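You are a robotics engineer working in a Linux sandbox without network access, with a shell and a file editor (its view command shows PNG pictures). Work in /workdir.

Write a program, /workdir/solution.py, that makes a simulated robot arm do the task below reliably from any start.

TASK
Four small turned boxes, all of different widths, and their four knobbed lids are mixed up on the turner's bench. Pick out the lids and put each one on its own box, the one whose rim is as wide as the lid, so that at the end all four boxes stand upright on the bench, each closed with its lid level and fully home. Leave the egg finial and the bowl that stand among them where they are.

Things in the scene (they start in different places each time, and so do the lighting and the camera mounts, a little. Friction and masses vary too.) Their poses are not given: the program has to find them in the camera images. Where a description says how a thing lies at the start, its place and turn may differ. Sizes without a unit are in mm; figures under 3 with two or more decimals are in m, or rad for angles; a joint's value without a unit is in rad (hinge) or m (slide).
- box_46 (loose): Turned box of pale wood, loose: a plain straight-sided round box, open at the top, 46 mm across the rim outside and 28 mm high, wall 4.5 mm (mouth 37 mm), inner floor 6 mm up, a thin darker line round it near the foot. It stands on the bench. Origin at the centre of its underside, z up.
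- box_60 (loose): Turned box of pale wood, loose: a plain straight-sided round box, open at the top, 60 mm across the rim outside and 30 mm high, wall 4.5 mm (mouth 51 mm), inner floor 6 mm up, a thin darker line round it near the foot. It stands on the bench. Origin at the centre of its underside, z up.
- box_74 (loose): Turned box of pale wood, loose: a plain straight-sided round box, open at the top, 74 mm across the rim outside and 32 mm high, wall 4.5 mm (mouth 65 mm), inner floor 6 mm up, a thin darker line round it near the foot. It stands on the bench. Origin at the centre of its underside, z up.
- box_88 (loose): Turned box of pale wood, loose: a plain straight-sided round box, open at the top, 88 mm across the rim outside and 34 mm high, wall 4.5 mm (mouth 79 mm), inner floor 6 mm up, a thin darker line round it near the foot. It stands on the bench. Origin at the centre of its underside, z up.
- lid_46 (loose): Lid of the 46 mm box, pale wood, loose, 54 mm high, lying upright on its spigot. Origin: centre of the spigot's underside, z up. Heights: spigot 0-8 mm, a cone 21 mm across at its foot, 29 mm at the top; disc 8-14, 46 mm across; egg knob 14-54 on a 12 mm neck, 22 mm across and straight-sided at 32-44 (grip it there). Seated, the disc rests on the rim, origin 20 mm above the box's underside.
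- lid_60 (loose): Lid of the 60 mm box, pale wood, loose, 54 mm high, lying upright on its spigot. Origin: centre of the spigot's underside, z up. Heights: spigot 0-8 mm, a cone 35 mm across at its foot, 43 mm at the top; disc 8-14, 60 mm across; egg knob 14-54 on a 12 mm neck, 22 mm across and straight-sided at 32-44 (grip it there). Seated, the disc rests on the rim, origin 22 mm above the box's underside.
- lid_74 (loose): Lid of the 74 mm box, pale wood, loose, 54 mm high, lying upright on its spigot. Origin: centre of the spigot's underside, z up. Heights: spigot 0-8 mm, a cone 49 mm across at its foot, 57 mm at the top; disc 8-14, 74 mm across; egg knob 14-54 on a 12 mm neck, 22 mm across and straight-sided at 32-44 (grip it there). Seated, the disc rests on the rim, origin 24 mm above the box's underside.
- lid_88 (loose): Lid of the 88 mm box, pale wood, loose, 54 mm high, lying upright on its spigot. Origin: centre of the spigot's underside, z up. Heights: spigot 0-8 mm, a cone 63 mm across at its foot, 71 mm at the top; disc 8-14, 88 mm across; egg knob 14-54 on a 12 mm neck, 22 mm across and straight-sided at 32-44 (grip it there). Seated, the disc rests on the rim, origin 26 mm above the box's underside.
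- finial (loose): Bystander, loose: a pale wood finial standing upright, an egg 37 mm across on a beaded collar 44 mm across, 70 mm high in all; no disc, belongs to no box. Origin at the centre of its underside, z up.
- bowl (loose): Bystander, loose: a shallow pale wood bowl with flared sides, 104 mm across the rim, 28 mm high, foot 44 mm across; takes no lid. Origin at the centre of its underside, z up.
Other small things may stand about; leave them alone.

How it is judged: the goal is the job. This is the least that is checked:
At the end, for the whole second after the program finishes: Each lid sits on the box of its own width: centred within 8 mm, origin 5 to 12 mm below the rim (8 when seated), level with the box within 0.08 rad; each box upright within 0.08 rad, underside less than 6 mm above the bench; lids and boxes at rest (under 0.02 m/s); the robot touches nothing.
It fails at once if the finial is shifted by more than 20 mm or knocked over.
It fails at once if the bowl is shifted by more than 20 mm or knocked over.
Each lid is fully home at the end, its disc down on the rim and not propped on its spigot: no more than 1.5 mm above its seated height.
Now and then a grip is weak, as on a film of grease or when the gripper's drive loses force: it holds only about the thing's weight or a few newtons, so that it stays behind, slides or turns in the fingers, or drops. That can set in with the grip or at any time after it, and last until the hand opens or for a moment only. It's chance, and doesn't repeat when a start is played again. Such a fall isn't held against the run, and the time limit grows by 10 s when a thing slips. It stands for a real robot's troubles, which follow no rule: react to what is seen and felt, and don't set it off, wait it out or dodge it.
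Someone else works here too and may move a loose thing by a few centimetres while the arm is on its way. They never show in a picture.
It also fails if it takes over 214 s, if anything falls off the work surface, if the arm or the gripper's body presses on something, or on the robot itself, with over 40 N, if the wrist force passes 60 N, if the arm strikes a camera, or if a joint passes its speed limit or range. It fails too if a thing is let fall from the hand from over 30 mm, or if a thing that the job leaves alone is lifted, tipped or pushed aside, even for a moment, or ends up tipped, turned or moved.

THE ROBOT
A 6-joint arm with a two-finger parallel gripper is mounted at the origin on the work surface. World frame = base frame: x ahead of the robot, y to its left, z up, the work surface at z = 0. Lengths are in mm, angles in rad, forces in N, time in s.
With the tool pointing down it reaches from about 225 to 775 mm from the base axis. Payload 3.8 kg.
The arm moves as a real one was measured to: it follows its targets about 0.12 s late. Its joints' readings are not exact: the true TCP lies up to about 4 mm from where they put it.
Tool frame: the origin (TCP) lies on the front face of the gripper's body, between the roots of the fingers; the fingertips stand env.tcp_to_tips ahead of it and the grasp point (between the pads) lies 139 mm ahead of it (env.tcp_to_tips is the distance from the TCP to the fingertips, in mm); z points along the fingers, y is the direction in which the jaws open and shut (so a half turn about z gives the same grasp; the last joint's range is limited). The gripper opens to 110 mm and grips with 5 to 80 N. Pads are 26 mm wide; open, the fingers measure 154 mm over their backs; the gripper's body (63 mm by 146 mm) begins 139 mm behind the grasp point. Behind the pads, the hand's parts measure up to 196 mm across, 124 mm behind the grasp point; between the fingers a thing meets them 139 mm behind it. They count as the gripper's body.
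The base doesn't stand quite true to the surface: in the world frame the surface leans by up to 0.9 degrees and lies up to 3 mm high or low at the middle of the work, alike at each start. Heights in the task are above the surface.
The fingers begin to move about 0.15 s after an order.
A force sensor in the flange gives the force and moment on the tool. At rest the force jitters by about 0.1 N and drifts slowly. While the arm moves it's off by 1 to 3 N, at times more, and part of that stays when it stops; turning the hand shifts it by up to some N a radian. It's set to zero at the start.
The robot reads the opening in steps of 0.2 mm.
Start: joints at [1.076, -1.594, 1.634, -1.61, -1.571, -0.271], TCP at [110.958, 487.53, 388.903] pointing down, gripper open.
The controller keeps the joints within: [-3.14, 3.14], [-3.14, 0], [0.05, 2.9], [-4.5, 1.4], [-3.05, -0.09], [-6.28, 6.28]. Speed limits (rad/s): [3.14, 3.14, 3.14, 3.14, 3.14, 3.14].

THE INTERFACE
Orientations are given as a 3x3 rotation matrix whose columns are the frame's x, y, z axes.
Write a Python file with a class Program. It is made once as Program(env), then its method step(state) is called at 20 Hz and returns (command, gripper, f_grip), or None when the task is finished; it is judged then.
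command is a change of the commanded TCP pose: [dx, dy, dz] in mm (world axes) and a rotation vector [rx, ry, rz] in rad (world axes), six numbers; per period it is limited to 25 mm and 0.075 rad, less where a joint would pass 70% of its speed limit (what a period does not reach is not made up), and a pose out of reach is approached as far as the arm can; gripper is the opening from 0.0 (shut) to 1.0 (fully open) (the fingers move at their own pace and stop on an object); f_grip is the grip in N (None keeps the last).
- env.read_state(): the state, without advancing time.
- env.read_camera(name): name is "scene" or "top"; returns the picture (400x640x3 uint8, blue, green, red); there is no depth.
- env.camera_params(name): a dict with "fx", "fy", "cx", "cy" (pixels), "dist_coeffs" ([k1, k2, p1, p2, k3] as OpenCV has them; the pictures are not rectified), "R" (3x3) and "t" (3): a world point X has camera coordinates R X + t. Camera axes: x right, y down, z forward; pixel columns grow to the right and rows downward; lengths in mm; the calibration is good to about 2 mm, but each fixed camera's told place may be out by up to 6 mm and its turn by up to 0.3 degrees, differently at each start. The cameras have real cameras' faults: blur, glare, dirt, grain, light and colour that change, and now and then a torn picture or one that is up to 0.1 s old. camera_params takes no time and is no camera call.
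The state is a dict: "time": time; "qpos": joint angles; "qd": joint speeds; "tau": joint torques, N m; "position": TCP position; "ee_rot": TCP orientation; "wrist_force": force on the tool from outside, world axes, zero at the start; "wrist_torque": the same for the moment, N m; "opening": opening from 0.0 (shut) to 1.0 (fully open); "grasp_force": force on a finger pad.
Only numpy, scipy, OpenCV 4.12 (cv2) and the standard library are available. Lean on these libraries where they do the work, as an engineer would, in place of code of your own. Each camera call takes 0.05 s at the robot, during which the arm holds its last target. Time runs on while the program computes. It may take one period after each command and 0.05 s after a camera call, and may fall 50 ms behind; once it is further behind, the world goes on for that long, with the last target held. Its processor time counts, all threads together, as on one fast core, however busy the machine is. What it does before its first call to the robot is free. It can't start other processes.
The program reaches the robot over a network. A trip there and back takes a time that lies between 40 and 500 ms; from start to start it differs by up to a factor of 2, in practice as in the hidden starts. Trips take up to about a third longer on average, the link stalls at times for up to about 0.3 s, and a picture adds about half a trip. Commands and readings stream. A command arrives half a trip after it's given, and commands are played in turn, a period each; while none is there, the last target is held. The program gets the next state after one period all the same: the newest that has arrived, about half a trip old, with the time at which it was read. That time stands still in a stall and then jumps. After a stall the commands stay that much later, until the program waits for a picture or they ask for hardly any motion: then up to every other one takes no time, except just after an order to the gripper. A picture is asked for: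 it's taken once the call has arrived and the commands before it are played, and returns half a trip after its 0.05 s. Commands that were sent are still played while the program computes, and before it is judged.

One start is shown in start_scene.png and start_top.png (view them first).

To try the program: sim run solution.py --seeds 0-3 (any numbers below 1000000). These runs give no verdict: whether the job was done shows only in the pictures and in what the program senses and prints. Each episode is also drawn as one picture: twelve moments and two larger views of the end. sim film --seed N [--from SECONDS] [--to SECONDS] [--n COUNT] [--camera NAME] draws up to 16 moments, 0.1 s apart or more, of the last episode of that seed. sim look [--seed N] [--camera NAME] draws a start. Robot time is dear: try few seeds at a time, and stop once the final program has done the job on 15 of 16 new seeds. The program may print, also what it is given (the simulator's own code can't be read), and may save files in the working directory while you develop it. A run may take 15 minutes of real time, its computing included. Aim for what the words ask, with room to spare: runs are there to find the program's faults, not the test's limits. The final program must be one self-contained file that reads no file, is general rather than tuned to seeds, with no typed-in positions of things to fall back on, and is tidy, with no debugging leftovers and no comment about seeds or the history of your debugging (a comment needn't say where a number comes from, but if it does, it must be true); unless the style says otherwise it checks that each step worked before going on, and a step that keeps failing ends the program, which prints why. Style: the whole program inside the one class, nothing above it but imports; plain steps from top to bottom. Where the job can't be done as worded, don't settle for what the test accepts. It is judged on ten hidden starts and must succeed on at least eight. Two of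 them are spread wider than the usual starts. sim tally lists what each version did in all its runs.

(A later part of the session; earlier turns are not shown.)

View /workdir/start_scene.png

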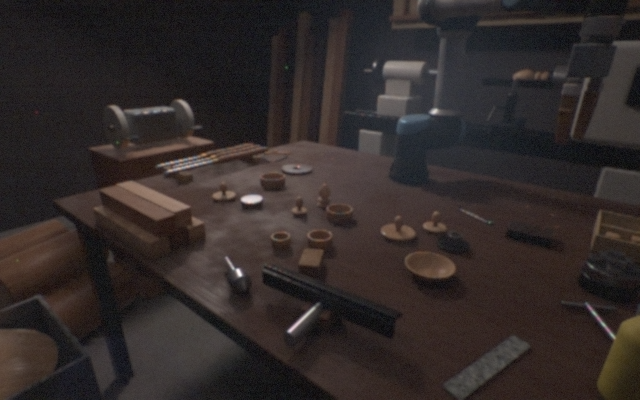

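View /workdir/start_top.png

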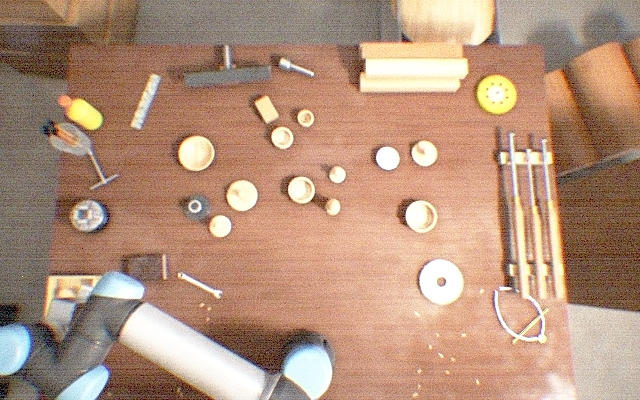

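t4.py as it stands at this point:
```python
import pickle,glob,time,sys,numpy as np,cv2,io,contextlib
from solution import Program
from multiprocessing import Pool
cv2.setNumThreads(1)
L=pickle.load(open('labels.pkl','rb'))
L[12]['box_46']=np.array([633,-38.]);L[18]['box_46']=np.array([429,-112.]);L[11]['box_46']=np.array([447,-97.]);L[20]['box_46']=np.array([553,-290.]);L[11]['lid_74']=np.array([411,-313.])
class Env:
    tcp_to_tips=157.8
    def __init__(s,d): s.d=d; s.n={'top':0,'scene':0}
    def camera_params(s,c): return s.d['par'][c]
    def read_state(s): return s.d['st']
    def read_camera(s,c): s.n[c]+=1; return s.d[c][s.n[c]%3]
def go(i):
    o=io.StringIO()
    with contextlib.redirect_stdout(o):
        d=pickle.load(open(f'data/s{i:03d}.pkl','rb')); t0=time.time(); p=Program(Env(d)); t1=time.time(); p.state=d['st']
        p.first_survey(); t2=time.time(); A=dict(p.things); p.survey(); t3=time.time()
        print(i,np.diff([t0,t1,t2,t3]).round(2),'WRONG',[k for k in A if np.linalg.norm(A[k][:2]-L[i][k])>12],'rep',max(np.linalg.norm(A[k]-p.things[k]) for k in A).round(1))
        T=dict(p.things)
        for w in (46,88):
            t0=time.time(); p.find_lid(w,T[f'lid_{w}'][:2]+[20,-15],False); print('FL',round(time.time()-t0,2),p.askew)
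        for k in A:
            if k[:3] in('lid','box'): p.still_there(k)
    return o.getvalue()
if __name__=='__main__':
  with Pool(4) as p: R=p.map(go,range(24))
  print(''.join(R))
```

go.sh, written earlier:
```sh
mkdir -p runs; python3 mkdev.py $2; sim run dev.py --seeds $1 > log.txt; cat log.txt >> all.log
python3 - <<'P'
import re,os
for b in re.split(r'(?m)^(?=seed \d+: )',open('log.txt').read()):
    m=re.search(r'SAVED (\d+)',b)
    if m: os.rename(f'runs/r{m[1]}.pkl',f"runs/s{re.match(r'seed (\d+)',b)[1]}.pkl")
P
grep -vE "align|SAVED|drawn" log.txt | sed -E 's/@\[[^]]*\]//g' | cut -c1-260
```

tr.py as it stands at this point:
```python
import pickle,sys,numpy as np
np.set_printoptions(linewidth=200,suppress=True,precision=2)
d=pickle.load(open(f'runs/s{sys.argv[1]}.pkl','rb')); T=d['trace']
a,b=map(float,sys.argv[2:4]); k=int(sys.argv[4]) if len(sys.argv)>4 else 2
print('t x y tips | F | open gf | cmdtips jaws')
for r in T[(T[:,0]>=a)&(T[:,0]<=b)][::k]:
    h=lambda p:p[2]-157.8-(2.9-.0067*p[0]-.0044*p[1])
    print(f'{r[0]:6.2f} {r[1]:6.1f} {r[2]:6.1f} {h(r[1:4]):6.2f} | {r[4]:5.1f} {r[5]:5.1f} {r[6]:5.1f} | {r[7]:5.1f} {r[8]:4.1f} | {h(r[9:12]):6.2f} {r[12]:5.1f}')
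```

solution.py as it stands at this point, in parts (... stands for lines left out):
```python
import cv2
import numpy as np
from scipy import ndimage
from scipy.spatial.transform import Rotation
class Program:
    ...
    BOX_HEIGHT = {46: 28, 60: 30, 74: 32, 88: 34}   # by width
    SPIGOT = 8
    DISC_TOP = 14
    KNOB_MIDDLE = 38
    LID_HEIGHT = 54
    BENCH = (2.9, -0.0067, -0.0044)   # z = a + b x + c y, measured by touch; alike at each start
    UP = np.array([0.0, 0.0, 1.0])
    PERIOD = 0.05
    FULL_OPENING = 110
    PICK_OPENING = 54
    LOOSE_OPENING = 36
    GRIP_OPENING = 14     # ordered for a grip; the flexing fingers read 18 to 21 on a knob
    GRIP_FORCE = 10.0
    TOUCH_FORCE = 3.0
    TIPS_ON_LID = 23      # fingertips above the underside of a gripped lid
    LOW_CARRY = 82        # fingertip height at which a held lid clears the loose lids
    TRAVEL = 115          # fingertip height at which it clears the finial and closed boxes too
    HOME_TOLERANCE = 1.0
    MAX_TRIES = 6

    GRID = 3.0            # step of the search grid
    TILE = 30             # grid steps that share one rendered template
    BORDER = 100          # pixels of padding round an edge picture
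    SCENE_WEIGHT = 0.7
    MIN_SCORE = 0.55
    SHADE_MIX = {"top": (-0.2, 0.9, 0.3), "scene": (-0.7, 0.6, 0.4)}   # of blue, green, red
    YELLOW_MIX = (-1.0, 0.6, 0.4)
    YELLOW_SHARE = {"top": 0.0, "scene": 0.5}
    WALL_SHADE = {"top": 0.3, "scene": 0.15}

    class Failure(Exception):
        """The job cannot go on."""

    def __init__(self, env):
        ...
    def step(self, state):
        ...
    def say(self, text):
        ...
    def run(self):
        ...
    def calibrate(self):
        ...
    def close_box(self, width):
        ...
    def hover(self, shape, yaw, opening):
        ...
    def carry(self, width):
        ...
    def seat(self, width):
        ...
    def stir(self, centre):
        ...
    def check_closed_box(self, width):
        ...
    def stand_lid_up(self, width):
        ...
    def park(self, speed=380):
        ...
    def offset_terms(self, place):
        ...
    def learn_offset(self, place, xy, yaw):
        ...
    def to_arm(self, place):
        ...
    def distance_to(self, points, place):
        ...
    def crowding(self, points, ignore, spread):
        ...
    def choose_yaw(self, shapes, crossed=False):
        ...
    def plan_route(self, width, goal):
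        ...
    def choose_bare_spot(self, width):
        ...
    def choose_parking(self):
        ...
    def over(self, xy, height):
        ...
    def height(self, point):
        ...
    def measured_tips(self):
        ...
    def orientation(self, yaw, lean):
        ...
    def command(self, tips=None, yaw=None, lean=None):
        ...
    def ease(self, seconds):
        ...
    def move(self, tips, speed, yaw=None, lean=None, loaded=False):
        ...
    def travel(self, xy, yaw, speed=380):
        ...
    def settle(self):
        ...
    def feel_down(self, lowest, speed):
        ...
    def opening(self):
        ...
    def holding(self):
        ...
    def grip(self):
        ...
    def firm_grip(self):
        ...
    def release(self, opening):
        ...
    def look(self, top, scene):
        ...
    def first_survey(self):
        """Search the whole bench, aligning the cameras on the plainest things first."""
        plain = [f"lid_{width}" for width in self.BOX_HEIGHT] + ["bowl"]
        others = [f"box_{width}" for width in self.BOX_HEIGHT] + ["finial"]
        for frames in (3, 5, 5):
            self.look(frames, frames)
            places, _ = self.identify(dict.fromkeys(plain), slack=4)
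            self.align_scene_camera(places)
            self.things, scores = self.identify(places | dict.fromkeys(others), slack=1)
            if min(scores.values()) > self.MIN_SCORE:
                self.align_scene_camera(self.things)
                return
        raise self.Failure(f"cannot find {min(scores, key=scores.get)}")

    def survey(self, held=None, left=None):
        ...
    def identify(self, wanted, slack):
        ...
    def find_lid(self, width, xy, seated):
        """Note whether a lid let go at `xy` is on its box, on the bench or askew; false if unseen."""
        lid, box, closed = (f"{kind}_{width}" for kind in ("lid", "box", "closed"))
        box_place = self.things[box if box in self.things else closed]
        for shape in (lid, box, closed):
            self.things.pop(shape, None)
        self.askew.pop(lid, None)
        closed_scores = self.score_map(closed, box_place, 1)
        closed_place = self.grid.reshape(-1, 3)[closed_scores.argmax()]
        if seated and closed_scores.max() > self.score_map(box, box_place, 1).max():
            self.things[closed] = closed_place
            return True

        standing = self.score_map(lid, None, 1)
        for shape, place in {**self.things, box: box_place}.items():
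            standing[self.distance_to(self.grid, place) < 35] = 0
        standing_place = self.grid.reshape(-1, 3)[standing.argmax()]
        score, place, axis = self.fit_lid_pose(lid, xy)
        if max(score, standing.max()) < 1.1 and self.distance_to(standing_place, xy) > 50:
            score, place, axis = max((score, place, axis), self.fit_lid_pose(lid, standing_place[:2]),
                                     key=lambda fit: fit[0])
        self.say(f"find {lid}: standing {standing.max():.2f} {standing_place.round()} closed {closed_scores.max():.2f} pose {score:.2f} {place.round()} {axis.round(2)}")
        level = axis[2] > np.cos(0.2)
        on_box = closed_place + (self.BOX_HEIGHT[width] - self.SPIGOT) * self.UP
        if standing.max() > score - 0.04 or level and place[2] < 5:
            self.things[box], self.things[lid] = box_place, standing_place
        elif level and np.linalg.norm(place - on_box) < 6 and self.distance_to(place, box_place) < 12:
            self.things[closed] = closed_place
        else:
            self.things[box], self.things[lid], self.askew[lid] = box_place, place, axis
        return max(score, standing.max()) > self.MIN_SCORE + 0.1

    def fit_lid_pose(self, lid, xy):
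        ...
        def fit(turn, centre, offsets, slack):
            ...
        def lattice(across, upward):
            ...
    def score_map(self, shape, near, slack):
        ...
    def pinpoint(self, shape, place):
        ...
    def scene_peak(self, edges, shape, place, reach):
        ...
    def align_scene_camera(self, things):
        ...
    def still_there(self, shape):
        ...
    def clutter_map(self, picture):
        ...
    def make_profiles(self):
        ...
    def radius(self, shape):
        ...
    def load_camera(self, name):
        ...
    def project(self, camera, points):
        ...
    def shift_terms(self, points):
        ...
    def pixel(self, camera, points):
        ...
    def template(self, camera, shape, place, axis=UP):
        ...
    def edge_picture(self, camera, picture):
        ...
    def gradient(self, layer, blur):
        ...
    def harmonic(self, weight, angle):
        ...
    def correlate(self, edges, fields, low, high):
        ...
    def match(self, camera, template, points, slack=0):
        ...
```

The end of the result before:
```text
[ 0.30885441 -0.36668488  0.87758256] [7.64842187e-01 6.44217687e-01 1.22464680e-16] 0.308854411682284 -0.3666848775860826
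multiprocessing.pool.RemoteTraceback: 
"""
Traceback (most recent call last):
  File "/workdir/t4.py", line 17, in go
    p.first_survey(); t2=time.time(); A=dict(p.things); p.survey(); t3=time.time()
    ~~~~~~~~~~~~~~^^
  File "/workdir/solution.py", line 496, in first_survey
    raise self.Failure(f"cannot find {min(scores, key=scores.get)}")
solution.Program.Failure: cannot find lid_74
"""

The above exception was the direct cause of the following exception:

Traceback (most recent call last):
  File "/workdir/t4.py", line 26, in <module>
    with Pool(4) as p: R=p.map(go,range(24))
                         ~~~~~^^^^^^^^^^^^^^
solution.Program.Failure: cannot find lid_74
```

```bash
cd /workdir; python3 - <<'E'
s=open('solution.py').read()
s=s.replace("""            places, _ = self.identify(dict.fromkeys(plain), slack=4)
            self.align_scene_camera(places)
            self.things, scores = self.identify(places | dict.fromkeys(others), slack=1)
""","""            places, scores = self.identify(dict.fromkeys(plain), slack=4)
            self.align_scene_camera(places)
            sure = {shape: place for shape, place in places.items() if scores[shape] > self.SURE_SCORE}
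            self.things, scores = self.identify(dict.fromkeys(plain + others) | sure, slack=1)
""").replace("    MIN_SCORE = 0.55\n","    MIN_SCORE = 0.55\n    SURE_SCORE = 1.15\n").replace("standing.max()) < 1.1 and","standing.max()) < self.SURE_SCORE and")
open('solution.py','w').write(s)
E
OMP_NUM_THREADS=1 python3 t4.py > log.txt; grep -E "WRONG|moved|find|FL" log.txt | cut -c1-150;  grep -o ":0\.[0-9]*" log.txt | sort | head -20 | tr '\n' ' '
```

```text
0 [4.59 3.74 0.39] WRONG [] rep 0.2
   0.0 s  find lid_46: standing 1.28 [690. -12.   0.] closed 0.91 pose 1.35 [691. -11.   1.] [-0.11  0.    0.99]
FL 1.34 {}
   0.0 s  find lid_88: standing 1.41 [303. 303.   0.] closed 0.95 pose 1.44 [304. 302.  -0.] [-0.04 -0.07  1.  ]
FL 1.58 {}
1 [4.64 3.89 0.4 ] WRONG [] rep 0.2
   0.0 s  find lid_46: standing 1.39 [510.  96.   0.] closed 0.81 pose 1.43 [513.  96.   0.] [-0.04  0.    1.  ]
FL 1.37 {}
   0.0 s  find lid_88: standing 1.45 [ 516. -309.    0.] closed 0.84 pose 1.49 [ 517. -309.   -1.] [-0.04  0.    1.  ]
FL 1.56 {}
2 [4.54 3.78 0.4 ] WRONG [] rep 0.4
   0.0 s  find lid_46: standing 1.24 [ 537. -165.    0.] closed 0.97 pose 1.27 [ 540. -165.   -0.] [-0.11  0.    0.99]
FL 1.23 {}
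   0.0 s  find lid_88: standing 1.48 [372. 222.   0.] closed 0.95 pose 1.49 [373. 222.  -0.] [-0.03  0.    1.  ]
FL 1.51 {}
3 [4.78 4.09 0.45] WRONG [] rep 0.2
   0.0 s  find lid_46: standing 1.39 [ 471. -126.    0.] closed 0.99 pose 1.41 [ 473. -124.    1.] [-0.26 -0.15  0.96]
FL 1.34 {}
   0.0 s  find lid_88: standing 1.51 [ 588. -216.    0.] closed 1.12 pose 1.52 [ 590. -217.    1.] [-0.04  0.    1.  ]
FL 1.53 {}
4 [4.63 3.67 0.41] WRONG [] rep 0.2
   0.0 s  find lid_46: standing 1.27 [ 366. -228.    0.] closed 0.73 pose 1.32 [ 367. -229.    1.] [0.   0.08 1.  ]
FL 1.2 {}
   0.0 s  find lid_88: standing 1.46 [477. -66.   0.] closed 0.68 pose 1.48 [476. -66.   0.] [0. 0. 1.]
FL 1.46 {}
5 [4.71 4.08 0.48] WRONG [] rep 0.2
   0.0 s  find lid_46: standing 1.19 [555.  24.   0.] closed 0.81 pose 1.24 [555.  24.  -1.] [-0.07 -0.08  0.99]
FL 1.36 {}
   0.0 s  find lid_88: standing 1.37 [522. 171.   0.] closed 0.92 pose 1.40 [523. 171.  -0.] [-0.03 -0.    1.  ]
FL 1.6 {}
6 [4.64 3.79 0.39] WRONG [] rep 0.4
   0.0 s  find lid_46: standing 1.19 [ 471. -114.    0.] closed 0.68 pose 1.20 [ 472. -116.    0.] [0.   0.04 1.  ]
FL 1.24 {}
   0.0 s  find lid_88: standing 1.39 [ 597. -171.    0.] closed 0.88 pose 1.41 [ 597. -170.    0.] [-0.08  0.04  1.  ]
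FL 1.51 {}
7 [4.74 4.13 0.48] WRONG [] rep 0.4
   0.0 s  find lid_46: standing 1.37 [ 645. -132.    0.] closed 0.93 pose 1.38 [ 646. -133.    0.] [0. 0. 1.]
FL 1.34 {}
   0.0 s  find lid_88: standing 1.43 [399. 180.   0.] closed 1.02 pose 1.47 [400. 183.  -0.] [-0.03 -0.    1.  ]
FL 1.63 {}
8 [4.82 3.9  0.39] WRONG [] rep 0.4
   0.0 s  find lid_46: standing 1.26 [465.  15.   0.] closed 0.92 pose 1.26 [466.  17.  -1.] [0. 0. 1.]
FL 1.28 {}
   0.0 s  find lid_88: standing 1.41 [ 426. -270.    0.] closed 0.82 pose 1.44 [ 426. -270.   -1.] [0. 0. 1.]
FL 1.47 {}
9 [4.82 4.23 0.41] WRONG [] rep 0.2
   0.0 s  find lid_46: standing 1.11 [678. -54.   0.] closed 0.76 pose 1.13 [681. -55.  -1.] [-0.11 -0.    0.99]
FL 1.38 {}
   0.0 s  find lid_88: standing 1.24 [624.  60.   0.] closed 0.84 pose 1.29 [625.  61.   1.] [-0.07  0.    1.  ]
FL 1.61 {}
10 [5.09 3.91 0.41] WRONG [] rep 0.2
   0.0 s  find lid_46: standing 1.31 [ 534. -423.    0.] closed 0.74 pose 1.40 [ 534. -426.   -0.] [-0.11  0.08  0.99]
FL 1.28 {}
   0.0 s  find lid_88: standing 1.46 [ 408. -390.    0.] closed 1.08 pose 1.49 [ 408. -390.   -0.] [-0.03  0.04  1.  ]
FL 1.5 {}
11 [4.75 4.12 0.4 ] WRONG [] rep 0.5
   0.0 s  find lid_46: standing 1.21 [564. 186.   0.] closed 0.88 pose 1.22 [565. 187.  -1.] [-0.03 -0.    1.  ]
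FL 1.38 {}
   0.0 s  find lid_88: standing 1.38 [666.  81.   0.] closed 0.86 pose 1.41 [665.  80.  -0.] [-0.03  0.    1.  ]
FL 1.61 {}
12 [4.98 3.98 0.42] WRONG [] rep 0.4
   0.0 s  find lid_46: standing 1.30 [354. 447.   0.] closed 0.71 pose 1.33 [356. 448.  -1.] [ 0.   -0.11  0.99]
FL 1.45 {}
   0.0 s  find lid_88: standing 1.45 [618. 234.   0.] closed 0.89 pose 1.47 [617. 234.  -1.] [ 0.   -0.04  1.  ]
FL 1.71 {}
13 [4.89 3.82 0.41] WRONG [] rep 0.6
   0.0 s  find lid_46: standing 1.23 [504. 372.   0.] closed 0.83 pose 1.26 [504. 373.  -1.] [0.03 0.04 1.  ]
FL 1.43 {}
   0.0 s  find lid_88: standing 1.37 [432. 156.   0.] closed 1.01 pose 1.40 [434. 155.  -0.] [-0.03 -0.    1.  ]
FL 1.6 {}
14 [4.82 3.93 0.39] WRONG [] rep 0.4
   0.0 s  find lid_46: standing 1.25 [666. 183.   0.] closed 0.62 pose 1.28 [666. 184.  -1.] [-0.08  0.    1.  ]
FL 1.45 {}
   0.0 s  find lid_88: standing 1.33 [ 516. -318.    0.] closed 1.02 pose 1.36 [ 518. -316.   -0.] [ 0.03 -0.04  1.  ]
FL 1.55 {}
15 [4.94 3.87 0.44] WRONG [] rep 0.8
   0.0 s  find lid_46: standing 1.32 [708. 114.   0.] closed 0.79 pose 1.35 [709. 114.   0.] [ 0.   -0.04  1.  ]
FL 1.39 {}
   0.0 s  find lid_88: standing 1.43 [ 342. -297.    0.] closed 0.93 pose 1.46 [ 342. -297.   -0.] [ 0.   -0.04  1.  ]
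FL 1.44 {}
16 [4.71 4.14 0.4 ] WRONG [] rep 0.4
   0.0 s  find lid_46: standing 1.07 [546. 402.   0.] closed 0.60 pose 1.11 [547. 403.  -3.] [ 0.   -0.04  1.  ]
FL 1.37 {}
   0.0 s  find lid_88: standing 1.40 [426.  27.   0.] closed 0.81 pose 1.42 [427.  26.   0.] [0.04 0.   1.  ]
FL 1.47 {}
17 [4.7  4.01 0.4 ] WRONG [] rep 0.0
   0.0 s  find lid_46: standing 1.14 [408. 246.   0.] closed 0.87 pose 1.18 [406. 244.   0.] [0.   0.08 1.  ]
FL 1.3 {}
   0.0 s  find lid_88: standing 1.46 [429. 351.   0.] closed 1.04 pose 1.48 [428. 351.   0.] [0. 0. 1.]
FL 1.64 {}
18 [4.66 3.79 0.41] WRONG [] rep 0.2
   0.0 s  find lid_46: standing 1.15 [588. 294.   0.] closed 0.61 pose 1.19 [587. 296.  -0.] [ 0.04 -0.07  1.  ]
FL 1.36 {}
   0.0 s  find lid_88: standing 1.35 [492. -36.   0.] closed 0.82 pose 1.37 [491. -35.  -0.] [ 0.01 -0.    1.  ]
FL 1.43 {}
19 [4.63 3.67 0.39] WRONG [] rep 0.2
   0.0 s  find lid_46: standing 1.38 [540. 210.   0.] closed 0.94 pose 1.42 [538. 210.  -1.] [ 0.03 -0.    1.  ]
FL 1.31 {}
   0.0 s  find lid_88: standing 1.51 [ 474. -312.    0.] closed 0.98 pose 1.53 [ 474. -310.   -0.] [0.04 0.   1.  ]
FL 1.45 {}
20 [4.66 3.76 0.39] WRONG [] rep 1.0
   0.0 s  find lid_46: standing 1.18 [516. -90.   0.] closed 0.77 pose 1.22 [516. -91.  -1.] [0.03 0.04 1.  ]
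FL 1.2 {}
   0.0 s  find lid_88: standing 1.42 [ 624. -165.    0.] closed 0.88 pose 1.44 [ 623. -166.    1.] [0. 0. 1.]
FL 1.44 {}
21 [4.59 3.86 0.43] WRONG [] rep 0.5
   0.0 s  find lid_46: standing 1.22 [ 405. -285.    0.] closed 0.91 pose 1.27 [ 403. -285.    1.] [0.04 0.07 1.  ]
FL 1.27 {}
   0.0 s  find lid_88: standing 1.45 [582. 222.   0.] closed 0.98 pose 1.47 [581. 221.  -1.] [-0.03 -0.    1.  ]
FL 1.66 {}
22 [4.6  3.84 0.4 ] WRONG [] rep 0.2
   0.0 s  find lid_46: standing 1.30 [534. -51.   0.] closed 0.90 pose 1.31 [536. -52.  -1.] [0. 0. 1.]
FL 1.25 {}
   0.0 s  find lid_88: standing 1.41 [ 450. -135.    0.] closed 1.05 pose 1.43 [ 452. -136.   -1.] [-0.04  0.    1.  ]
FL 1.46 {}
23 [4.67 3.79 0.4 ] WRONG [] rep 0.2
   0.0 s  find lid_46: standing 1.26 [495. 180.   0.] closed 0.95 pose 1.32 [496. 182.  -2.] [-0.04  0.    1.  ]
FL 1.34 {}
   0.0 s  find lid_88: standing 1.49 [ 567. -450.    0.] closed 1.02 pose 1.52 [ 566. -450.   -0.] [0.03 0.04 1.  ]
FL 1.5 {}
:0.72 :0.72 :0.73 :0.73 :0.74 :0.75 :0.76 :0.76 :0.76 :0.79 :0.81 :0.83 :0.84 :0.84 :0.84 :0.85 :0.87 :0.87 :0.88 :0.89
```

```bash
cd /workdir; sed -i 's/standing.max() > score - 0.04/standing.max() > score - 0.05/' solution.py; sed -i 's/grep -vE "align|SAVED|drawn"/grep -vE "align|SAVED|drawn|bowl:"/; s/cut -c1-260/sed "s,OBS.*,," | cut -c1-260/' go.sh; bash go.sh 1,3,4,11
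```

```text
seed 1: ran (70.13 s, 10.81 s of it while the program computed)
  peaks (forces smoothed over 0.04 s; joint_speed as a share of its limit): {'wrist_N': 2.48, 'joint_speed': 0.4}
  printed:
      16.3 s  lid_74 check [ 0.  -0.2] 0.89->0.85
      19.6 s  grip 19.2 10.0
      23.4 s  grip 19.2 10.0
      29.3 s  residual along jaw -6.2 
      29.3 s  residual along jaw -9.0 
      32.7 s  lid_88 check [ 0.2 -0.4] 0.87->0.84
      35.9 s  grip 19.2 10.0
      35.9 s  route [445. 205.] crowd [0.14 0.08] high False
      42.1 s  box_88 check [0. 0.] 0.58->0.32
      42.1 s  box_88 check [0. 0.] 0.58->0.31
      42.1 s  box_88 seems to have been moved
      48.5 s  route [123. 123.] crowd [0.36 0.04] high False
      52.0 s  box_88 check [ 0.  -0.2] 0.60->0.31
      52.0 s  box_88 check [ 0.2 -0.2] 0.60->0.32
      52.0 s  box_88 seems to have been moved
      58.5 s  route [123. 123.] crowd [0.36 0.04] high False
      62.0 s  box_88 check [0. 0.] 0.59->0.32
      62.0 s  box_88 check [0. 0.] 0.59->0.32
      62.0 s  box_88 seems to have been moved
    Stopped: box_88 keeps moving
seed 3: ran (102.55 s, 11.12 s of it while the program computed)
  peaks (forces smoothed over 0.04 s; joint_speed as a share of its limit): {'wrist_N': 16.25, 'joint_speed': 0.41}; upsets: ['lid_46 was moved 25 mm at 14.7 s']
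  printed:
      15.6 s  lid_74 check [0. 0.] 0.86->0.85
      18.5 s  grip 19.2 10.0
      22.0 s  grip 19.2 10.0
      26.9 s  residual along jaw +1.8 
      26.9 s  residual along jaw -5.5 
      30.3 s  lid_88 check [-0.2  0.2] 0.86->0.85
      33.0 s  grip 19.2 10.0
      33.0 s  route [115. 115.] crowd [0.01 0.11] high False
      36.1 s  box_88 check [-0.2  0.6] 0.66->0.39
      39.9 s  lid 88 bears -0.1 mm from seated
      44.5 s  residual along jaw +0.8 
      44.5 s  box 88 is closed
      47.2 s  lid_74 check [0. 0.] 0.84->0.84
      50.0 s  grip 19.2 10.0
      50.0 s  route [159. 230.] crowd [0.02 0.01] high False
      54.4 s  box_74 check [-0.2  0.2] 0.66->0.41
      58.1 s  lid 74 bears -0.2 mm from seated
      62.8 s  residual along jaw +0.1 
      62.8 s  box 74 is closed
      65.9 s  lid_60 check [0. 0.] 0.84->0.84
      68.7 s  grip 19.2 10.0
      68.7 s  route [273. 396.] crowd [0.   0.09] high False
      74.9 s  box_60 check [-0.8  0.6] 0.52->0.54
      78.8 s  lid 60 bears -0.0 mm from seated
      83.0 s  residual along jaw -1.5 
      83.0 s  box 60 is closed
      86.2 s  lid_46 check [0. 0.] 0.62->0.61
      88.9 s  grip 19.2 10.0
      88.9 s  route [196.  40.] crowd [0.02 0.02] high False
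      92.5 s  box_46 check [-0.2  0.2] 0.65->0.65
      96.6 s  lid 46 bears -0.3 mm from seated
     100.8 s  residual along jaw +0.8 
     100.8 s  box 46 is closed
     100.8 s  all four boxes are closed
seed 4: ran (126.66 s, 11.47 s of it while the program computed)
  peaks (forces smoothed over 0.04 s; joint_speed as a share of its limit): {'wrist_N': 20.55, 'joint_speed': 0.47}
  printed:
      15.2 s  lid_88 check [0.  0.4] 0.85->0.77
      18.3 s  grip 19.2 10.0
      22.1 s  grip 20.1 2.6
      27.2 s  residual along jaw -6.4 
      27.2 s  residual along jaw -2.5 
      30.0 s  lid_88 check [0. 0.] 0.84->0.84
      32.9 s  grip 18.5 10.0
      32.9 s  route [212. 235.] crowd [0.01 0.03] high False
      37.9 s  box_88 check [ 1.4 -2.6] 0.38->0.17
      37.9 s  box_88 check [ 1.2 -2.6] 0.38->0.19
      37.9 s  box_88 seems to have been moved
      43.6 s  route [ 97. 169.] crowd [0.31 0.04] high False
      47.4 s  box_88 check [0.8 0.4] 0.35->0.20
      51.4 s  lid 88 bears -0.4 mm from seated
      56.0 s  residual along jaw -0.4 
      56.0 s  box 88 is closed
      59.6 s  lid_74 check [-0.2  0. ] 0.79->0.79
      62.5 s  grip 18.5 10.0
      62.5 s  route [149. 149.] crowd [0.   0.01] high False
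      66.2 s  box_74 check [-0.6  0.6] 0.34->0.34
      70.1 s  lid 74 bears -0.1 mm from seated
      75.2 s  residual along jaw -0.6 
      75.2 s  box 74 is closed
      78.9 s  lid_60 check [0. 0.] 0.75->0.66
      82.0 s  grip 21.1 0.7
      82.0 s  the grip is weak
      83.9 s  grip 18.5 10.0
      83.9 s  route [151. 111.] crowd [0.04 0.02] high False
      87.5 s  box_60 check [0.2 0.2] 0.48->0.37
      91.1 s  lid 60 bears +3.1 mm from seated
      94.4 s  lid 60 bears +2.3 mm from seated
      97.7 s  lid 60 bears +1.5 mm from seated
     101.0 s  lid 60 bears +0.6 mm from seated
     106.0 s  residual along jaw +1.9 
     106.0 s  box 60 is closed
     109.0 s  lid_46 check [0.  0.2] 0.71->0.71
     111.9 s  grip 18.5 10.0
     111.9 s  route [164. 164.] crowd [0.02 0.  ] high False
     115.7 s  box_46 check [ 0.  -0.6] 0.44->0.26
     119.8 s  lid 46 bears -0.3 mm from seated
     124.8 s  residual along jaw +0.2 
     124.8 s  box 46 is closed
     124.8 s  all four boxes are closed
seed 11: ran (109.25 s, 12.95 s of it while the program computed)
  peaks (forces smoothed over 0.04 s; joint_speed as a share of its limit): {'wrist_N': 16.62, 'joint_speed': 0.4}
  printed:
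      15.1 s  lid_88 check [-0.2  0.2] 0.85->0.81
      17.9 s  grip 19.2 10.0
      21.4 s  grip 18.5 10.0
      26.1 s  residual along jaw -8.9 
      26.1 s  residual along jaw +2.4 
      28.7 s  lid_88 check [0. 0.] 0.85->0.84
      31.4 s  grip 18.5 10.0
      31.4 s  route [577. 245.] crowd [0.09 0.04] high False
      38.6 s  box_88 check [-0.2  0.8] 0.60->0.39
      42.3 s  lid 88 bears -0.4 mm from seated
      46.9 s  residual along jaw +2.3 
      46.9 s  box 88 is closed
      49.1 s  lid_74 check [0. 0.] 0.73->0.77
      51.8 s  grip 18.5 10.0
      51.8 s  route [56. 56.] crowd [0. 0.] high False
      54.4 s  box_74 check [0.2 0.4] 0.40->0.39
      58.1 s  lid 74 bears -0.3 mm from seated
      62.4 s  residual along jaw -0.1 
      62.4 s  box 74 is closed
      65.0 s  lid_60 check [-0.2  0.2] 0.69->0.71
      67.7 s  grip 18.5 10.0
      67.7 s  route [184. 184.] crowd [0.02 0.  ] high False
      68.5 s  the lid has slipped out at [ 563. -163.   51.]
      72.6 s  find lid_60: standing 1.22 [ 555. -165.    0.] closed 0.82 pose 1.23 [ 554. -165.   -0.] [-0.03 -0.    1.  ]
      76.2 s  lid_60 check [0.2 0. ] 0.66->0.70
      78.9 s  grip 18.5 10.0
      78.9 s  route [184. 184.] crowd [0.01 0.  ] high False
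      82.9 s  box_60 check [-0.2 -0.6] 0.45->0.41
      86.7 s  lid 60 bears -0.3 mm from seated
      90.7 s  residual along jaw -0.3 
      90.7 s  box 60 is closed
      93.3 s  lid_46 check [0. 0.] 0.70->0.72
      96.0 s  grip 18.5 10.0
      96.0 s  route [155. 155.] crowd [0. 0.] high False
      99.6 s  box_46 check [ 0.  -0.2] 0.47->0.56
     103.5 s  lid 46 bears -0.0 mm from seated
     107.5 s  residual along jaw -0.5 
     107.5 s  box 46 is closed
     107.5 s  all four boxes are closed
4 run
```

```bash
cd /workdir; sed -i "s/{r\[12\]:5.1f}')/{r[12]:5.1f} {r[13:16]}')/" tr.py; python3 tr.py 4 83.5 102 4; ls pics | tail -8
```

```text
t x y tips | F | open gf | cmdtips jaws
 83.53  430.8   76.3  23.00 |  -0.5   2.9  -0.2 |  22.5  0.0 |  23.00  14.0 [0.08 0.03 0.02]
 83.71  430.8   76.3  23.00 |  -0.6   2.7  -0.1 |  18.5 10.0 |  23.00  14.0 [0.1  0.05 0.01]
 83.92  430.8   76.3  23.00 |  -0.7   2.8   0.0 |  18.5 10.0 |  24.11  14.0 [0.1  0.05 0.02]
 84.13  430.8   76.3  23.00 |  -0.6   2.9   0.1 |  18.5 10.0 |  36.77  14.0 [0.09 0.04 0.01]
 84.34  430.8   76.3  23.09 |  -0.7   2.7  -1.1 |  18.5 10.0 |  52.50  14.0 [0.08 0.03 0.04]
 84.53  430.7   76.3  28.46 |  -0.3   3.0  -1.6 |  18.5 10.0 |  68.23  14.0 [0.06 0.01 0.01]
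 84.73  430.8   76.3  43.72 |  -0.2   2.6   0.5 |  18.5 10.0 |  80.89  14.0 [0.08 0.01 0.01]
 84.93  430.8   76.3  59.43 |  -0.0   2.9  -0.7 |  18.5 10.0 |  82.00  14.0 [ 0.07  0.03 -0.  ]
 85.14  430.9   76.3  75.25 |   0.4   3.0   0.2 |  18.5 10.0 |  82.00  14.0 [ 0.08  0.02 -0.01]
 85.33  431.0   76.5  81.57 |  -0.5   2.8  -0.3 |  18.5 10.0 |  82.00  14.0 [0.02 0.07 0.02]
 85.53  439.2   85.2  82.06 |  -1.3   1.8  -0.3 |  18.5 10.0 |  82.00  14.0 [-0.05  0.12  0.02]
 85.74  460.4  107.6  82.11 |  -0.5   1.8   0.2 |  18.5 10.0 |  82.00  14.0 [0.08 0.02 0.02]
 85.92  479.4  127.8  82.08 |   1.0   1.9  -1.0 |  18.5 10.0 |  82.00  14.0 [0.07 0.01 0.03]
 86.11  500.2  149.9  82.08 |  -1.0   2.7  -0.3 |  19.9  2.8 |  82.00  14.0 [0.06 0.01 0.01]
 86.33  523.2  174.4  82.05 |   0.1   3.0   0.7 |  18.5 10.0 |  82.00  14.0 [ 0.15 -0.08  0.  ]
 86.53  533.4  185.5  81.91 |   0.4   3.0  -0.5 |  18.5 10.0 |  82.00  14.0 [ 0.07 -0.04  0.01]
 86.73  536.9  197.7  81.97 |  -0.6   2.4  -0.5 |  18.5 10.0 |  82.00  14.0 [-0.08  0.04  0.01]
 86.94  544.3  227.6  82.04 |  -1.2   3.1  -0.5 |  18.5 10.0 |  82.00  14.0 [0.06 0.03 0.02]
 87.13  551.5  257.0  82.02 |  -0.5   2.2  -1.8 |  18.5 10.0 |  82.00  14.0 [ 0.05  0.01 -0.  ]
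 87.34  558.4  285.6  81.97 |  -1.0   2.8  -0.3 |  18.5 10.0 |  82.00  14.0 [ 0.25 -0.03  0.01]
 87.53  560.1  292.9  81.91 |  -0.1   3.0  -0.9 |  18.5 10.0 |  82.00  14.0 [ 0.11 -0.02  0.01]
 88.28  560.2  293.3  81.97 |  -0.4   2.5  -0.5 |  18.5 10.0 |  78.33  14.0 [ 0.06 -0.    0.01]
 88.49  560.2  293.3  81.96 |   0.2   2.6  -0.5 |  18.5 10.0 |  69.00  14.0 [0.07 0.01 0.  ]
 88.68  560.2  293.4  80.91 |  -0.1   2.6  -0.3 |  18.5 10.0 |  59.67  14.0 [0.06 0.01 0.01]
 88.90  560.2  293.4  73.39 |  -0.6   2.6  -0.2 |  18.5 10.0 |  56.00  14.0 [0.06 0.01 0.03]
 89.08  560.2  293.3  65.17 |  -0.3   2.6   0.3 |  18.5 10.0 |  56.00  14.0 [0.07 0.01 0.01]
 89.30  560.2  293.3  56.97 |  -0.6   2.5  -0.8 |  18.5 10.0 |  56.00  14.0 [0.07 0.02 0.01]
 89.50  560.2  293.3  55.98 |  -0.2   2.7   0.0 |  18.5 10.0 |  55.65  14.0 [0.09 0.01 0.  ]
 89.70  560.2  293.3  55.96 |  -0.5   2.9   0.0 |  18.5 10.0 |  54.25  14.0 [0.08 0.01 0.01]
 89.89  560.2  293.4  55.95 |  -0.4   2.8  -0.2 |  18.5 10.0 |  52.85  14.0 [ 0.09 -0.01  0.02]
 90.09  560.2  293.3  54.92 |   0.0   2.5  -0.2 |  18.5 10.0 |  51.45  14.0 [0.07 0.01 0.01]
 90.29  560.2  293.3  53.55 |   0.2   2.2  -0.8 |  18.5 10.0 |  50.05  14.0 [ 0.07 -0.    0.01]
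 90.48  560.2  293.3  52.21 |   0.1   2.0  -0.6 |  18.5 10.0 |  48.65  14.0 [ 0.07 -0.   -0.01]
 90.70  560.2  293.3  50.68 |  -0.1   2.9  -0.4 |  18.5 10.0 |  47.25  14.0 [0.1 0.  0. ]
 90.89  560.2  293.3  49.33 |   0.0   2.9  -0.2 |  18.5 10.0 |  45.85  14.0 [0.08 0.01 0.01]
 91.10  560.3  293.4  48.10 |  -1.3   2.9   4.9 |  18.5 10.0 |  44.84  14.0 [0.04 0.37 0.  ]
 91.29  560.4  293.4  47.50 |  -3.5   2.1  13.1 |  18.5 10.0 |  46.65  14.0 [-0.13  0.98  0.01]
 91.47  560.5  293.5  46.74 |  -4.0   2.0  18.3 |  18.5 10.0 |  47.30  14.0 [-0.21  1.4   0.02]
 91.69  560.4  293.5  46.90 |  -2.3   2.4  12.4 |  18.5 10.0 |  47.32  14.0 [-0.05  0.84  0.02]
 91.90  560.4  293.4  47.54 |   0.8   3.5   2.3 |  18.5 10.0 |  47.29  14.0 [ 0.19 -0.17  0.01]
 92.08  561.1  294.1  47.54 |  -0.0   2.1   2.2 |  18.5 10.0 |  47.27  14.0 [-0.12  0.07  0.  ]
 92.29  559.3  296.6  47.55 |   1.2   2.3   2.5 |  18.5 10.0 |  47.29  14.0 [ 0.11 -0.19  0.01]
 92.49  556.6  293.6  47.54 |   0.0   3.3   2.5 |  18.5 10.0 |  47.33  14.0 [ 0.34 -0.02  0.01]
 92.69  558.9  290.0  47.53 |  -1.3   2.9   2.6 |  18.5 10.0 |  47.33  14.0 [0.22 0.22 0.02]
 92.90  563.2  291.2  47.53 |  -0.8   2.0   2.4 |  18.5 10.0 |  47.29  14.0 [-0.05  0.21  0.01]
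 93.08  563.6  294.9  47.56 |   0.3   1.3   2.5 |  18.5 10.0 |  47.28  14.0 [-0.09 -0.11  0.01]
 93.30  559.2  296.9  47.53 |   0.8   2.6   1.8 |  18.5 10.0 |  47.30  14.0 [ 0.1  -0.18  0.01]
 93.48  557.2  294.0  47.55 |  -0.5   3.2   2.0 |  18.5 10.0 |  47.30  14.0 [0.27 0.09 0.01]
 93.69  559.7  292.9  47.54 |  -0.8   2.0   2.7 |  18.5 10.0 |  47.30  14.0 [-0.02  0.19  0.02]
 93.89  560.3  293.3  47.53 |  -1.1   2.3   2.9 |  18.5 10.0 |  46.95  14.0 [-0.08  0.19  0.02]
 94.10  560.3  293.3  47.53 |  -0.5   2.1   3.1 |  18.5 10.0 |  45.55  14.0 [-0.08  0.17  0.01]
 94.30  560.3  293.3  47.53 |  -1.0   2.2   2.9 |  18.5 10.0 |  44.15  14.0 [-0.07  0.22  0.02]
 94.48  560.4  293.4  47.07 |  -2.0   2.0  10.8 |  18.5 10.0 |  44.45  14.0 [-0.19  0.77  0.01]
 94.69  560.6  293.5  46.46 |  -4.3   1.0  19.6 |  18.5 10.0 |  46.26  14.0 [-0.35  1.39  0.  ]
 94.89  560.6  293.5  45.72 |  -3.4   1.7  19.0 |  18.5 10.0 |  46.31  14.0 [-0.23  1.27  0.03]
 95.09  560.5  293.5  46.49 |   1.1   3.0   5.7 |  18.5 10.0 |  46.31  14.0 [ 0.22 -0.22  0.01]
 95.29  560.6  293.5  46.66 |  -0.7   1.5   4.0 |  18.5 10.0 |  46.27  14.0 [-0.04  0.27  0.01]
 95.49  561.0  295.7  46.68 |   1.0   1.2   3.9 |  18.5 10.0 |  46.27  14.0 [-0.14 -0.18  0.  ]
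 95.69  557.5  295.7  46.68 |   0.4   3.2   3.2 |  18.5 10.0 |  46.31  14.0 [ 0.25 -0.22  0.01]
 95.90  557.3  291.3  46.66 |   0.2   3.3   3.7 |  18.5 10.0 |  46.33  14.0 [0.33 0.2  0.02]
 96.10  561.4  289.9  46.65 |  -1.0   2.0   3.7 |  18.5 10.0 |  46.31  14.0 [0.02 0.33 0.02]
 96.29  564.0  293.1  46.65 |  -0.1   1.5   4.0 |  18.5 10.0 |  46.28  14.0 [-0.23  0.09  0.01]
 96.48  561.9  296.7  46.69 |   1.1   2.1   3.1 |  18.5 10.0 |  46.30  14.0 [-0.01 -0.25  0.  ]
 96.67  557.9  296.1  46.64 |   1.6   3.6   2.6 |  18.5 10.0 |  46.30  14.0 [ 0.26 -0.21  0.01]
 96.89  558.5  292.6  46.66 |  -1.3   2.7   3.8 |  18.5 10.0 |  46.30  14.0 [0.16 0.3  0.03]
 97.10  560.2  293.2  46.64 |  -0.8   1.9   3.3 |  18.5 10.0 |  46.30  14.0 [-0.13  0.26  0.02]
 97.28  560.3  293.3  46.66 |  -0.9   1.6   3.5 |  18.5 10.0 |  45.25  14.0 [-0.14  0.24  0.  ]
 97.49  560.3  293.3  46.65 |  -1.1   1.8   3.5 |  18.5 10.0 |  43.85  14.0 [-0.15  0.26 -0.  ]
 97.68  560.3  293.3  46.46 |  -1.9   1.6   7.0 |  18.5 10.0 |  43.04  14.0 [-0.2   0.53  0.02]
 97.89  560.5  293.4  45.88 |  -4.2   1.2  16.8 |  18.5 10.0 |  44.85  14.0 [-0.35  1.22  0.01]
 98.09  560.6  293.5  45.04 |  -3.7   0.9  19.9 |  18.5 10.0 |  45.50  14.0 [-0.29  1.31  0.  ]
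 98.29  560.5  293.5  45.21 |  -2.2   1.9  13.7 |  18.5 10.0 |  45.52  14.0 [-0.07  0.67  0.01]
 98.50  560.4  293.4  45.85 |   0.2   2.5   2.9 |  18.5 10.0 |  45.49  14.0 [ 0.17 -0.22  0.01]
 98.69  561.2  294.2  45.83 |  -0.3   1.3   3.7 |  18.5 10.0 |  45.47  14.0 [-0.21  0.1  -0.01]
 98.88  559.5  296.6  45.87 |   0.2   2.6   2.9 |  18.5 10.0 |  45.49  14.0 [ 0.1  -0.23  0.  ]
 99.09  556.7  293.7  45.85 |  -0.2   3.9   3.4 |  18.5 10.0 |  45.53  14.0 [ 0.37 -0.08  0.01]
 99.29  558.9  290.0  45.84 |  -1.0   3.2   3.3 |  18.5 10.0 |  45.53  14.0 [0.16 0.31 0.02]
 99.49  563.1  291.0  45.83 |  -0.6   2.7   3.1 |  18.5 10.0 |  45.49  14.0 [-0.09  0.34  0.01]
 99.69  563.5  295.3  45.86 |   0.3   2.5   3.1 |  18.5 10.0 |  45.48  14.0 [-0.12 -0.15  0.02]
 99.90  559.2  296.9  45.84 |   0.5   2.9   3.3 |  18.5 10.0 |  45.50  14.0 [ 0.16 -0.24 -0.  ]
100.09  557.3  293.8  45.85 |   0.1   3.2   2.9 |  18.5 10.0 |  45.50  14.0 [0.32 0.1  0.01]
100.29  559.7  292.9  45.83 |  -0.8   2.4   3.2 |  18.5 10.0 |  45.50  14.0 [-0.04  0.26  0.02]
100.47  560.3  293.3  45.83 |  -0.4   1.8   3.3 |  18.5 10.0 |  45.15  14.0 [-0.12  0.25  0.01]
100.69  560.3  293.3  45.83 |  -0.6   1.8   3.9 |  18.5 10.0 |  43.75  14.0 [-0.14  0.24  0.01]
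100.88  560.3  293.3  45.82 |  -0.9   2.0   3.9 |  18.5 10.0 |  43.00  14.0 [-0.12  0.25  0.  ]
101.08  560.4  293.4  45.37 |  -2.5   1.5  11.8 |  18.5 10.0 |  43.00  29.0 [-0.26  0.84  0.02]
101.30  560.6  293.5  44.82 |  -4.1   0.9  19.7 |  18.5 10.0 |  43.00  36.0 [-0.38  1.42  0.02]
101.49  560.6  293.5  44.75 |  -5.1   0.9  20.2 |  18.5 10.0 |  43.00  36.0 [-0.44  1.54  0.01]
101.70  560.2  293.3  43.07 |  -0.3   3.1   0.2 |  32.0  0.0 |  43.00  36.0 [0.08 0.02 0.01]
101.89  560.2  293.3  43.01 |  -0.1   2.9   0.1 |  36.0  0.0 |  54.19  36.0 [0.1  0.01 0.02]
look_1.png
look_2.png
look_3.png
look_4.png
look_5.png
look_6.png
part_0_2.png
part_1_1.png
```

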